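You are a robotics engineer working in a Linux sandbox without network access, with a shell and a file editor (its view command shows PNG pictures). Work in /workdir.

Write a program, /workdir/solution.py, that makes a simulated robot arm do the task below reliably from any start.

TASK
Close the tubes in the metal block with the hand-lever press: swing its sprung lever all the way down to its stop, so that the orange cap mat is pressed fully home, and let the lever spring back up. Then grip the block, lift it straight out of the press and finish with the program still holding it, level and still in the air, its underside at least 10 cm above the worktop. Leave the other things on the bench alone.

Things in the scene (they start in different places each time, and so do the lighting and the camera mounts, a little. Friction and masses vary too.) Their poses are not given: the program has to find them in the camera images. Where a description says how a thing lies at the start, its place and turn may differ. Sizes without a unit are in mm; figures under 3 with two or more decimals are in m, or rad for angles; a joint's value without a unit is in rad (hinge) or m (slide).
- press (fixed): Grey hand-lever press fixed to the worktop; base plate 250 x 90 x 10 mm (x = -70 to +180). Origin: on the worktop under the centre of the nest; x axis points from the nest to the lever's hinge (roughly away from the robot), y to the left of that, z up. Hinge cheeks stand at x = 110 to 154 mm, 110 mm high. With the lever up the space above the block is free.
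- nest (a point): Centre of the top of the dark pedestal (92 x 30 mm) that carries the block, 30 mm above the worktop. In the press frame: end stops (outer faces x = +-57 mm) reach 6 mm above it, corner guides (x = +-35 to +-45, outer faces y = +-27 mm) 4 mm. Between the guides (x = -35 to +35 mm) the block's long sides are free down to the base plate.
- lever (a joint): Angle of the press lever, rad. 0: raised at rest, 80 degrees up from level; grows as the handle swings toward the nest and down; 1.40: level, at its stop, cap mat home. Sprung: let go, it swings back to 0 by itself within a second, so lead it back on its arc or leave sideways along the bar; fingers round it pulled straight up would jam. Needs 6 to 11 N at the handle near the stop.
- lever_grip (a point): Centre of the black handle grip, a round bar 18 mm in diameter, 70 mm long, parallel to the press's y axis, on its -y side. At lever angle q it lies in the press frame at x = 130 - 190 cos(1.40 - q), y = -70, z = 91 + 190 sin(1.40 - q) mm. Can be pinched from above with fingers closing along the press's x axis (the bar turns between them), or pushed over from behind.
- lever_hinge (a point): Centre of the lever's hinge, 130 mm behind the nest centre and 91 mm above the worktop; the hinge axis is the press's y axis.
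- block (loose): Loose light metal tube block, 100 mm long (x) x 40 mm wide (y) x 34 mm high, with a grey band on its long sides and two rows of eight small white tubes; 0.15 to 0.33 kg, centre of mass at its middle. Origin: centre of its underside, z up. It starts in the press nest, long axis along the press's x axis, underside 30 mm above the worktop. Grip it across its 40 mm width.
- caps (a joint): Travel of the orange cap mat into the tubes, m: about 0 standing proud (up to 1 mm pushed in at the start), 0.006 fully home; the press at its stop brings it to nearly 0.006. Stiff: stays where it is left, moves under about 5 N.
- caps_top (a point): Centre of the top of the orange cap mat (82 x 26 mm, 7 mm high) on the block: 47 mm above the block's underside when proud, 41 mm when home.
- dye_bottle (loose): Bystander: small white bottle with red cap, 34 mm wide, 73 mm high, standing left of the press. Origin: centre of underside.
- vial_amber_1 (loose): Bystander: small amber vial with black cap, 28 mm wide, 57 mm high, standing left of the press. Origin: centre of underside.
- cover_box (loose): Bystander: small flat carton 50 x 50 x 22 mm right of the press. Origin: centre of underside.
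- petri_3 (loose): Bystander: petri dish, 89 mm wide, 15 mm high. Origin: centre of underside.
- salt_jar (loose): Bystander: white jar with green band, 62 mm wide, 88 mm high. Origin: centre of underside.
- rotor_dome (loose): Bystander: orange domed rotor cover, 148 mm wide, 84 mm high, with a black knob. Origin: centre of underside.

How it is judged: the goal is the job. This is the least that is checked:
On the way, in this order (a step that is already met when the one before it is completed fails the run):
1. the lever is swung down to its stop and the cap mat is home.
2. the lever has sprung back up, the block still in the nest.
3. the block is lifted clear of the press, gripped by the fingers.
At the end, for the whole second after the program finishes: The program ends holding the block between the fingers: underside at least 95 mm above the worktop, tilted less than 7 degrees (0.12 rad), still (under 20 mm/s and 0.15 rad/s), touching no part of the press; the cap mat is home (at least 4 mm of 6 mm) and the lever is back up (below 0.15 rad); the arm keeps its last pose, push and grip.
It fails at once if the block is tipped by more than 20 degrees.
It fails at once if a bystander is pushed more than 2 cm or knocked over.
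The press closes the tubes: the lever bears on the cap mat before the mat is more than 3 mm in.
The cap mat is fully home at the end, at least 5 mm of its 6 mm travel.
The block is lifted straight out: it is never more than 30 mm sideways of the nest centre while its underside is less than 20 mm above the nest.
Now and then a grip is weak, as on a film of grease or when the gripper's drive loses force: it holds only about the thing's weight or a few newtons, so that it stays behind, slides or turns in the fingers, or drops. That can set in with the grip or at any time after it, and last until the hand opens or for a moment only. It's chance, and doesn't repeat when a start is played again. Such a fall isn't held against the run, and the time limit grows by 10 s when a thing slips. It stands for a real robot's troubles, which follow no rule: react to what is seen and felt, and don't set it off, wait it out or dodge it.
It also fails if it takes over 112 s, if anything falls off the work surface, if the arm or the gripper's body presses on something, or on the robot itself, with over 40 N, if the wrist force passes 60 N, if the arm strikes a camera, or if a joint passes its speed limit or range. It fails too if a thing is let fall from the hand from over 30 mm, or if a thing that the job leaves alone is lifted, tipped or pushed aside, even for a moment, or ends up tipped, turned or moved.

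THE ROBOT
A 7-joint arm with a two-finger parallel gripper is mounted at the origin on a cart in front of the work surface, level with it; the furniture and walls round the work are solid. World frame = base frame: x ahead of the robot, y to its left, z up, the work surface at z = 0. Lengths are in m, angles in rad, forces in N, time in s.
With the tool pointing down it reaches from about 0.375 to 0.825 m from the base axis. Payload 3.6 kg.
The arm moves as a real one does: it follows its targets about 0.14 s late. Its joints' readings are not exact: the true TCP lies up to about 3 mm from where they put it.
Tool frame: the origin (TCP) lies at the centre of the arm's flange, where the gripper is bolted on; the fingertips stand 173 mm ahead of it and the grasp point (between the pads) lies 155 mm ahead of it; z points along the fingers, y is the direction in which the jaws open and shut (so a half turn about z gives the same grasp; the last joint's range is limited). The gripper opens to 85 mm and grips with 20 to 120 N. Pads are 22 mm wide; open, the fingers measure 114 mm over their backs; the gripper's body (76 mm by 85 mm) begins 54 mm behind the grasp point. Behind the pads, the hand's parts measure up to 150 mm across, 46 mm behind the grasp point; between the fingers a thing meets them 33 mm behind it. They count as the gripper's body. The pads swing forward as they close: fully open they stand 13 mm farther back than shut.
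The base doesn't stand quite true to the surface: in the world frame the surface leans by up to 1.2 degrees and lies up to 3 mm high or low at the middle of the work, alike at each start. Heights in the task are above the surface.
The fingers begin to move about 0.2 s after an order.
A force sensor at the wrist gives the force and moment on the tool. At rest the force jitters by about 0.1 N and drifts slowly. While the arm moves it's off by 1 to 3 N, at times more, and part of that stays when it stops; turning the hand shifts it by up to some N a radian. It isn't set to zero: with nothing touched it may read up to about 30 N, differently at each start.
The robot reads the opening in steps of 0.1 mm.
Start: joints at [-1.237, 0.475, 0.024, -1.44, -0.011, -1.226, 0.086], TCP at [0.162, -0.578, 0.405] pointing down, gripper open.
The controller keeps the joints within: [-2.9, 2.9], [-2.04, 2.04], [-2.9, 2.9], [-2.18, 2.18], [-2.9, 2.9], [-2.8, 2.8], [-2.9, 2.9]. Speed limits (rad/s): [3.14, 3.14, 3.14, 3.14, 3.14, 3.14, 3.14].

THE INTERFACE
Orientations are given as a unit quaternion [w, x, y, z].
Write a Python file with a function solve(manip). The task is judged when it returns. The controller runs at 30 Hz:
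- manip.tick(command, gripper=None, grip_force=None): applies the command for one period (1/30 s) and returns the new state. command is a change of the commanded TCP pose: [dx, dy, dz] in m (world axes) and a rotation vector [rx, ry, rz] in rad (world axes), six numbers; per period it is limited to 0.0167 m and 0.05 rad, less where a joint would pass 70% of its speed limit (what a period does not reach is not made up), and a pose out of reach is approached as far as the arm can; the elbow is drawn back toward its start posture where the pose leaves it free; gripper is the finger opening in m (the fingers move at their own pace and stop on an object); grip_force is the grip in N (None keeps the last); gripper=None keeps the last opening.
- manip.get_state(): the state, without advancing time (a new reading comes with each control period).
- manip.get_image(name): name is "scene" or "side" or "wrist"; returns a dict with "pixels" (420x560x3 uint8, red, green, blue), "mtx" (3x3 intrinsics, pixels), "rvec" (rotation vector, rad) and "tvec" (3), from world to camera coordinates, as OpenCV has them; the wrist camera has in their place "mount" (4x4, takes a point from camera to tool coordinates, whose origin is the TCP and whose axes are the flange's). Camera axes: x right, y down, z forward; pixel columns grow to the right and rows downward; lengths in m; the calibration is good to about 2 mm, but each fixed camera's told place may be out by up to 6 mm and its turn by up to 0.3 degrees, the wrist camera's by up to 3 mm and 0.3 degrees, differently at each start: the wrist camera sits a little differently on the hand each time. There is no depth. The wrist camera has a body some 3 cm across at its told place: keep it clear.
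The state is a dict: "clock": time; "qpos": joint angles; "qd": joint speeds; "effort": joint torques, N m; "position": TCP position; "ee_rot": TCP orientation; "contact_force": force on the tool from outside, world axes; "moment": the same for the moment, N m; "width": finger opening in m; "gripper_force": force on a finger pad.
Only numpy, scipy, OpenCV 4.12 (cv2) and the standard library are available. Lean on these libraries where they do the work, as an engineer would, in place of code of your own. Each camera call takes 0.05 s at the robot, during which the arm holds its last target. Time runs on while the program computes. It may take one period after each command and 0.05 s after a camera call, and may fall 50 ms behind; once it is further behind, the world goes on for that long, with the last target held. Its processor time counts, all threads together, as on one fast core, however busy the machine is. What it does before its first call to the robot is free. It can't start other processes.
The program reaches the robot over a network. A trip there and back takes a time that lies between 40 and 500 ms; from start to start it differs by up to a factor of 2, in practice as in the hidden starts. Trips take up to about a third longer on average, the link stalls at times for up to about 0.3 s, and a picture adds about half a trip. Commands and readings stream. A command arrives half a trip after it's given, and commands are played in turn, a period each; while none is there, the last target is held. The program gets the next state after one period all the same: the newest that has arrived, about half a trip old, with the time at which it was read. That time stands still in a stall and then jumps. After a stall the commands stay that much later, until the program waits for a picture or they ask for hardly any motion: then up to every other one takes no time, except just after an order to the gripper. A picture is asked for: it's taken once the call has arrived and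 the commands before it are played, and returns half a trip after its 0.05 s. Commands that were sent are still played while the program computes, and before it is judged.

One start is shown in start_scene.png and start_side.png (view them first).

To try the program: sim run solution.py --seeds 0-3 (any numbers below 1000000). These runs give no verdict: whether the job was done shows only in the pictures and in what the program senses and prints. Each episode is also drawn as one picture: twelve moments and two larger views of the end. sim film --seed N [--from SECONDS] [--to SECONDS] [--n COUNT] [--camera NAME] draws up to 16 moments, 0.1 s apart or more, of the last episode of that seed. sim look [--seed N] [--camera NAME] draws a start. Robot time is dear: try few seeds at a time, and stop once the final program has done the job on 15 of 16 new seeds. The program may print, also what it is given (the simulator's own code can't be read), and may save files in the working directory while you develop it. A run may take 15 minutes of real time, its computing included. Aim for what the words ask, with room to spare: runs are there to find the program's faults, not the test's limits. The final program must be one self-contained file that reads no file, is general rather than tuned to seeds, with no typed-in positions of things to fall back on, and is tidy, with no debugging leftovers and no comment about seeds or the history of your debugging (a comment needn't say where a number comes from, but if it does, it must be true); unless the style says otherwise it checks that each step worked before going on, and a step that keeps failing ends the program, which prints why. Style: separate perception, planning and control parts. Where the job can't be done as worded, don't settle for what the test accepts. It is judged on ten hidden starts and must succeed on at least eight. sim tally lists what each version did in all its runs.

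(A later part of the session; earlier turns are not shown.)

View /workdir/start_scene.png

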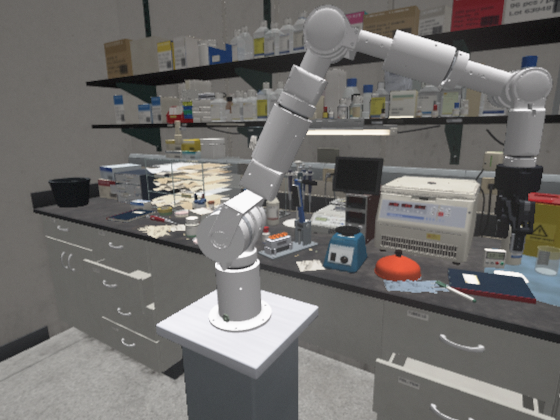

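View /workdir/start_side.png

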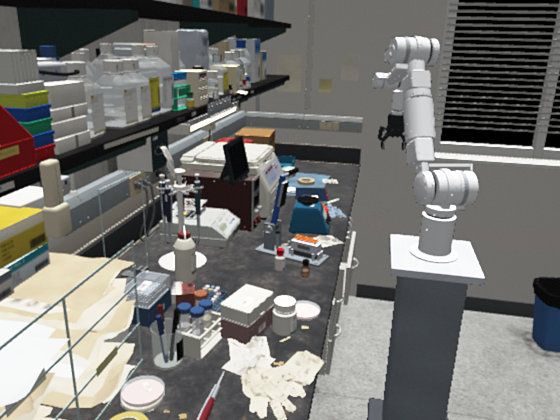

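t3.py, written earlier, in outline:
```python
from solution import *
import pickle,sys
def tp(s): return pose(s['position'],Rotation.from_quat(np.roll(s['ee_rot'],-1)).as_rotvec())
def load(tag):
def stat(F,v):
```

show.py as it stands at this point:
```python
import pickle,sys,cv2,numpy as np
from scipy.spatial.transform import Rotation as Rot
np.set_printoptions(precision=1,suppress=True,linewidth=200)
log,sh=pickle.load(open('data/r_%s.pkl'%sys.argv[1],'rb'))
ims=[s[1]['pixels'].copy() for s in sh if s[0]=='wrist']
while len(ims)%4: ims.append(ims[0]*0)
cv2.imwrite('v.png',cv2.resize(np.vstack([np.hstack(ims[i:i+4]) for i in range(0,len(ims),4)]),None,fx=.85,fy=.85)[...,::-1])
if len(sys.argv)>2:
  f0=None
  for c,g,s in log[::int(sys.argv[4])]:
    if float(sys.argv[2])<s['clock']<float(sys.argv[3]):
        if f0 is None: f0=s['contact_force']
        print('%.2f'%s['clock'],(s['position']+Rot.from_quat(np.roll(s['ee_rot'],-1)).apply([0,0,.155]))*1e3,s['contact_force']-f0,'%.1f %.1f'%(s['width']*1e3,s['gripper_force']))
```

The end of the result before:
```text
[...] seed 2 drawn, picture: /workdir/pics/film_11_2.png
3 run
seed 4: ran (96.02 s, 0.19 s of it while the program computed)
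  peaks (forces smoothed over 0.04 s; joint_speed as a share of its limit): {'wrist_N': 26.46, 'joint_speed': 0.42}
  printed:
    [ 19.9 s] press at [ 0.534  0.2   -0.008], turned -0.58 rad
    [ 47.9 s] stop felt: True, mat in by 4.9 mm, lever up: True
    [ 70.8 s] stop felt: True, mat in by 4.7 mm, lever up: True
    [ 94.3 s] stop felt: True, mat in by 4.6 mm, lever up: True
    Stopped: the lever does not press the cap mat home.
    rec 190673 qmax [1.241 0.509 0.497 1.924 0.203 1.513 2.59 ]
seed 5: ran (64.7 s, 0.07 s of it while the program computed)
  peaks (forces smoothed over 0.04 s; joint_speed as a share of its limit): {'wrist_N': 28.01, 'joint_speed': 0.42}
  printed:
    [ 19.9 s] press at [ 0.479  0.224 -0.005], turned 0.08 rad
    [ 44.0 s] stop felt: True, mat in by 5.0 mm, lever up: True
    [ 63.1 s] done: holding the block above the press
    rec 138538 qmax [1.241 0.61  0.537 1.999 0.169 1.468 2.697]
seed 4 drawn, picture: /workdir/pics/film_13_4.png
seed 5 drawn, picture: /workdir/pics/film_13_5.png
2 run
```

```bash
cd /workdir; cat > t4.py <<'E'
from t3 import *
out=[]
for tag in (190673,217204,138538,18842,144888,59362):
    V,side=load(tag)
    if tag==59362: V=V[:4]+V[8:]
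    F=SceneFitter(find_mat(V[0],find_press_roughly(side)));s=F.fit(V[:4]);print(tag,F.params*1e3,s.press[:2,2]*1e3)
    p0=F.params.copy(); r=[]
    for v in V[:6]:
        F.params=p0.copy(); F.fit([v]); r.append(F.params[12]*1e3)
        if v in V[3:5] and len(out)<6:
            e=F._find_edges(v,F.params,3); c=e['mat'][1].mean(0).astype(int)-(75,50)
            im=cv2.resize(v.pixels[c[1]:c[1]+90,c[0]:c[0]+150],None,fx=6,fy=6,interpolation=cv2.INTER_CUBIC)
            for k in e:
                for t in e[k][1]: cv2.circle(im,tuple(((t-c+.5)*6).astype(int).tolist()),2,(0,160,0),-1)
                fr,m=F._frames(F.params)
                for t in v.project(transform(fr[k],e[k][0]),v.camera@m): cv2.circle(im,tuple(((t-c+.5)*6).astype(int).tolist()),1,(255,0,0),-1)
            out.append(im)
    print(np.array(r))
cv2.imwrite('v.png',np.vstack([np.hstack(out[i:i+2]) for i in (0,2,4)])[...,::-1])
E
python3 t4.py; cp v.png v2.png; python3 show.py 190673 22 46 12
```

View /workdir/v2.png

View /workdir/v.png

```text
190673 [ -1.3  -4.2  -7.7 -23.9  21.7  -5.2   0.2  -0.7  -0.    0.    0.1 -11.3  -0.3  -0.2  -0.5  -1.6  -2.3  -1.7  10.1] [31.2  8.2]
[-0.9  0.3 -1.3 -0.4  4.9  4.6]
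217204 [-4.2  1.7 -4.2 -3.  23.6 -8.5 -0.  -1.1  0.   0.1  0.  -4.4  0.8 -0.2 -1.8 -1.3  0.3 -4.5  5.7] [23.2  5.2]
[ 1.3 -0.8  1.3  1.5  6.5  4.4]
138538 [ -2.8  -3.5  -4.9  -5.   23.5  -2.3  -1.1  -0.4  -0.   -0.    0.1 -13.4  -0.4  -0.9   1.4  -0.4  -2.2  -2.4   7.9] [23.1  6.8]
[-1.  -0.1 -1.5 -0.5  5.   5.7]
18842 [ -2.7  -0.3  -2.8 -15.9  24.8 -28.8   0.2  -0.3   0.    0.    0.1   8.6   1.1  -1.7  -2.5  -1.4  -1.8   2.1  12.4] [22.6 18.9]
[0.2 0.2 1.2 0.3 6.1 5.5]
144888 [  0.5   0.5  -3.2  -2.5  23.4 -15.5  -0.7  -0.3   0.    0.1   0.   -1.6  -0.1   1.9  -1.5  -1.1  -0.5  -1.9  13.1] [22.   8.3]
[ 0.1 -0.5 -0.5 -0.1  5.5  5.6]
59362 [ -0.4  -1.1  -3.5 -11.5  25.6  -8.4  -1.   -0.4  -0.    0.1   0.   -9.2   0.2  -0.2   0.3  -0.6   1.2  -1.3  11.9] [27.6  5.1]
[-0.1 -0.3  0.2  0.1  5.6  5. ]
22.34 [587.7  91.5 316.4] [0. 0. 0.] 50.0 0.0
22.75 [586.7  90.6 281.2] [-1.3  0.5  0.3] 50.0 0.0
23.12 [586.3  90.3 270.5] [-0.4  0.3 -0. ] 50.0 0.0
23.55 [585.9  92.2 269.9] [-0.6  0.2  0.1] 50.0 0.0
23.96 [586.1  91.2 269.6] [-0.8 -0.1  0. ] 25.5 0.0
24.37 [585.8  91.3 269.6] [-1.1  1.6  4.2] 17.1 31.1
24.64 [585.9  91.3 269.6] [-1.1  1.8  2. ] 17.1 30.9
25.12 [585.3  91.7 269.6] [ 3.6  1.9 -2.5] 17.1 30.5
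25.55 [574.8  98.5 267.4] [ 5.9  0.  -2.8] 17.1 30.3
25.89 [561.  107.4 263.6] [5.2 0.4 3. ] 17.1 30.2
26.35 [537.7 122.4 251.5] [5.3 1.9 1.8] 17.1 30.6
26.71 [518.2 134.8 236.8] [6.6 1.2 3.1] 17.1 31.2
27.15 [495.4 149.3 212.1] [6.1 2.2 3.3] 17.1 32.5
27.54 [479.5 159.3 188.9] [6.6 2.3 4.5] 17.1 33.0
27.93 [465.9 167.7 161.3] [3.3 1.2 6.8] 17.1 33.4
28.32 [458.2 172.4 137.8] [1.3 0.4 7.4] 17.1 34.4
28.71 [453.5 175.1 117. ] [0.1 1.  7.7] 17.1 35.2
29.11 [451.2 176.4 101.4] [-1.2  2.5  7.8] 17.1 35.8
29.50 [450.5 176.7  95.4] [-2.1  2.5  7.6] 17.1 36.0
29.95 [450.4 176.7  94.3] [-2.3  2.5  7.9] 17.1 36.1
30.35 [450.4 176.7  93.4] [-1.9  2.8  7.6] 17.1 36.1
30.74 [450.3 176.8  92.6] [-2.   3.   7.6] 17.1 36.2
31.15 [450.2 176.8  91.7] [-2.3  2.7  7.5] 17.1 36.2
31.55 [450.2 176.8  90.6] [-2.8  2.3  7.4] 17.1 36.2
31.95 [450.1 176.9  89.7] [-2.7  2.4  8.6] 17.1 36.3
32.35 [450.1 176.9  89.1] [-2.8  2.4 10.2] 17.1 36.5
32.72 [450.  176.9  88.3] [-2.4  2.7  9.9] 17.1 36.5
33.15 [449.9 176.9  87.3] [-2.6  2.6 10. ] 17.1 36.6
33.51 [449.9 176.9  86.5] [-2.6  2.7 10.3] 17.1 36.6
33.84 [449.9 176.9  85.9] [-2.3  2.6 10. ] 17.1 36.6
34.37 [449.8 177.   84.9] [-2.5  2.3  9.9] 17.1 36.6
34.73 [449.8 177.   83.9] [-2.8  2.4 10.6] 17.1 36.7
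35.15 [449.7 177.   83. ] [-2.7  2.4 10.2] 17.1 36.7
35.57 [449.7 177.   82. ] [-2.4  2.5 10.2] 17.1 36.7
35.96 [449.7 177.   81.3] [-2.4  2.2 10.1] 17.1 36.8
36.33 [449.7 177.   80.4] [-2.4  2.5 10.5] 17.1 36.8
36.76 [449.6 177.   79.6] [-2.1  2.4 10.5] 17.1 36.8
37.11 [449.6 177.   78.8] [-2.1  2.3 10.2] 17.1 36.9
37.56 [449.6 177.   78.1] [-2.2  2.5 14.6] 17.1 37.3
37.96 [449.6 177.   78. ] [-2.2  2.8 18.5] 17.1 37.6
38.27 [449.6 177.   77.9] [-2.7  2.9 24.1] 17.1 38.2
38.63 [449.6 177.   77.9] [-2.4  2.9 24.5] 17.1 38.2
39.03 [449.6 177.   77.9] [-2.   2.8 23.4] 17.1 38.1
39.55 [449.5 177.   80.9] [6.2 3.7 5.6] 17.1 36.5
39.91 [450.3 176.7  94.8] [8.2 2.7 0.5] 17.1 36.3
40.36 [454.5 174.3 120.6] [ 8.2  2.  -0.9] 17.1 37.2
40.76 [462.4 169.6 146.5] [ 6.7  2.9 -3.7] 17.1 37.9
41.07 [471.7 163.8 168.1] [ 2.7  5.4 -2. ] 17.1 38.5
41.52 [488.8 153.  197.8] [-2.2  8.2  4. ] 17.1 37.6
41.95 [511.2 138.9 224.6] [-6.4  7.4 10.1] 17.1 36.8
42.32 [531.3 126.  240.2] [-7.1  6.1 13.5] 17.3 37.3
42.75 [553.1 112.  251.1] [-2.9  4.5  8.5] 17.1 37.9
43.12 [567.  102.9 255.8] [-2.2  4.1  5.5] 17.3 38.3
43.51 [574.8  97.8 257.7] [-1.5  3.8  4.7] 17.3 38.6
43.96 [578.2  93.1 256.5] [-0.2  0.2 -0. ] 46.7 0.0
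44.37 [578.2  96.8 256. ] [-0.7  0.1 -0. ] 50.0 0.0
44.76 [579.   95.9 259.5] [-0.7  0.  -0.5] 50.0 0.0
45.14 [584.1  93.3 297.6] [-0.8  0.4 -0.1] 50.0 0.0
45.56 [587.9  91.6 329.1] [-0.6  0.1 -0.1] 50.0 0.0
45.89 [588.   91.6 330.1] [-0.5  0.3 -0.1] 50.0 0.0
```

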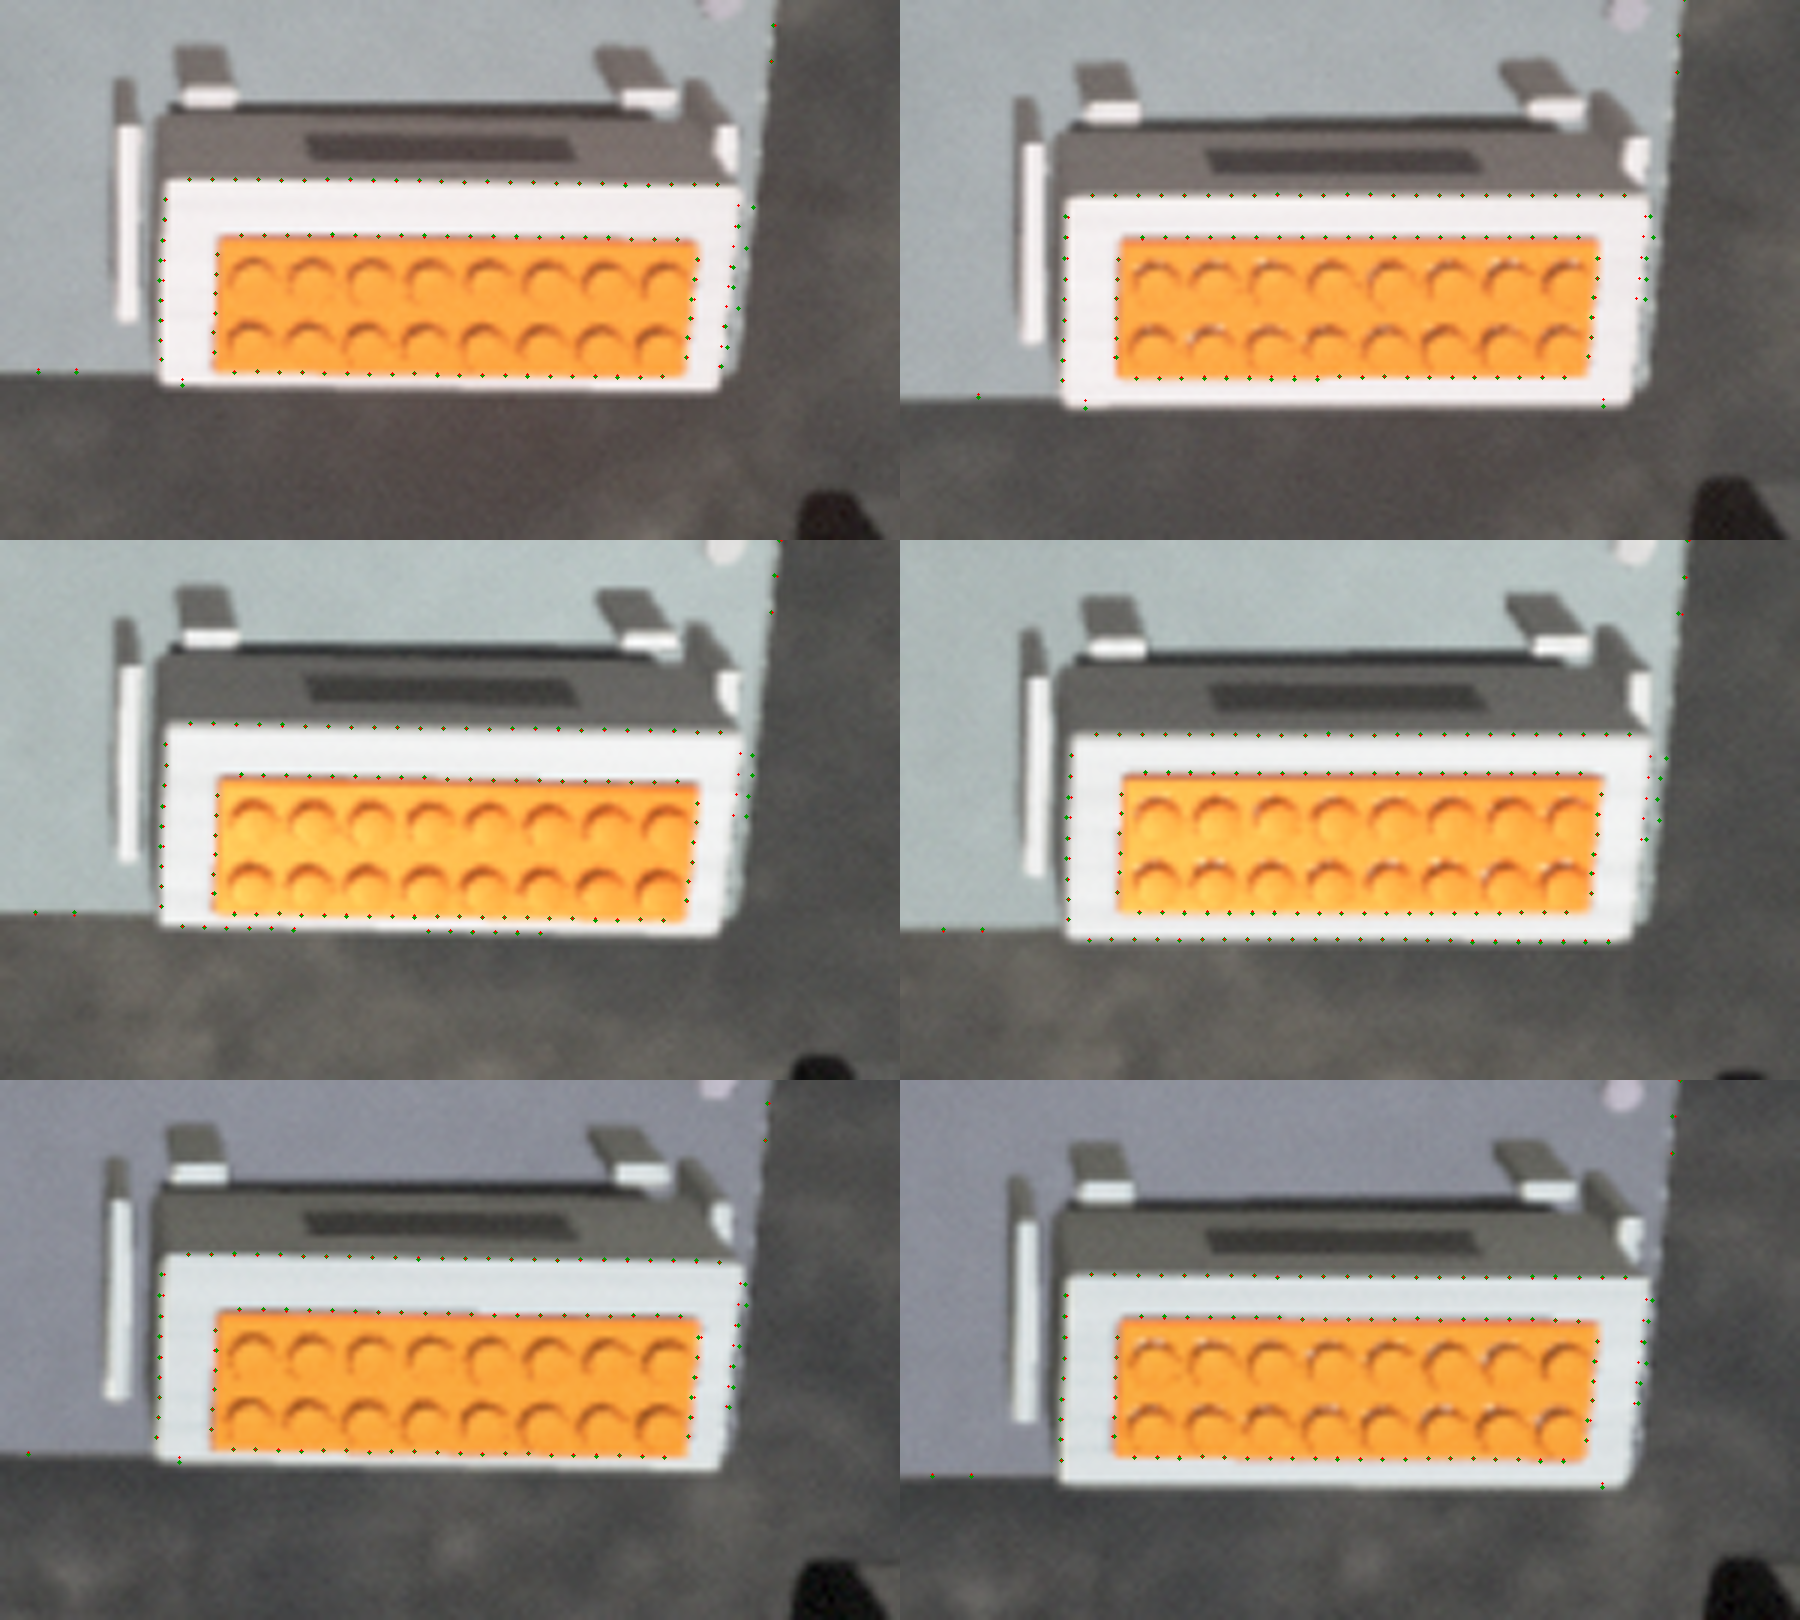

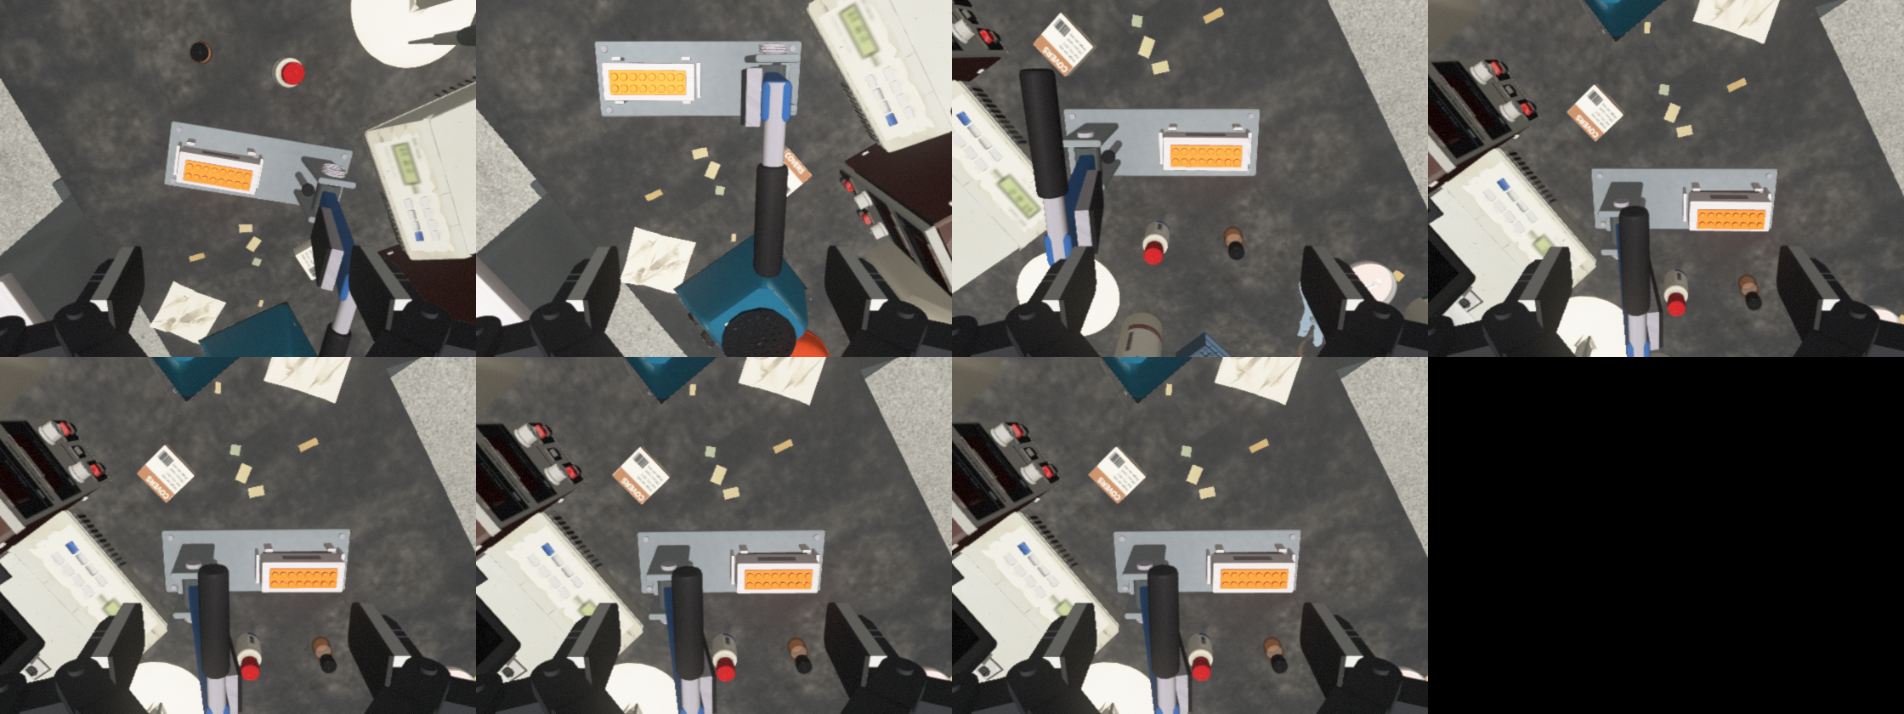

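```bash
cd /workdir; for s in $(seq 16 38); do sim look --seed $s --camera scene >/dev/null; done; python3 - <<'E'
import cv2,numpy as np
o=[]
for i in range(1,36):
    a=cv2.imread('pics/look_%d.png'%i); h,w=a.shape[:2]
    a=cv2.resize(a[int(h*.50):int(h*.68),int(w*.43):int(w*.60)],(275,220),interpolation=cv2.INTER_CUBIC); cv2.putText(a,str(i+3),(5,20),0,.7,(0,0,255),2); o.append(a)
cv2.imwrite('v.png',np.vstack([np.hstack(o[i:i+7]) for i in range(0,35,7)]))
E
```

View /workdir/v.png

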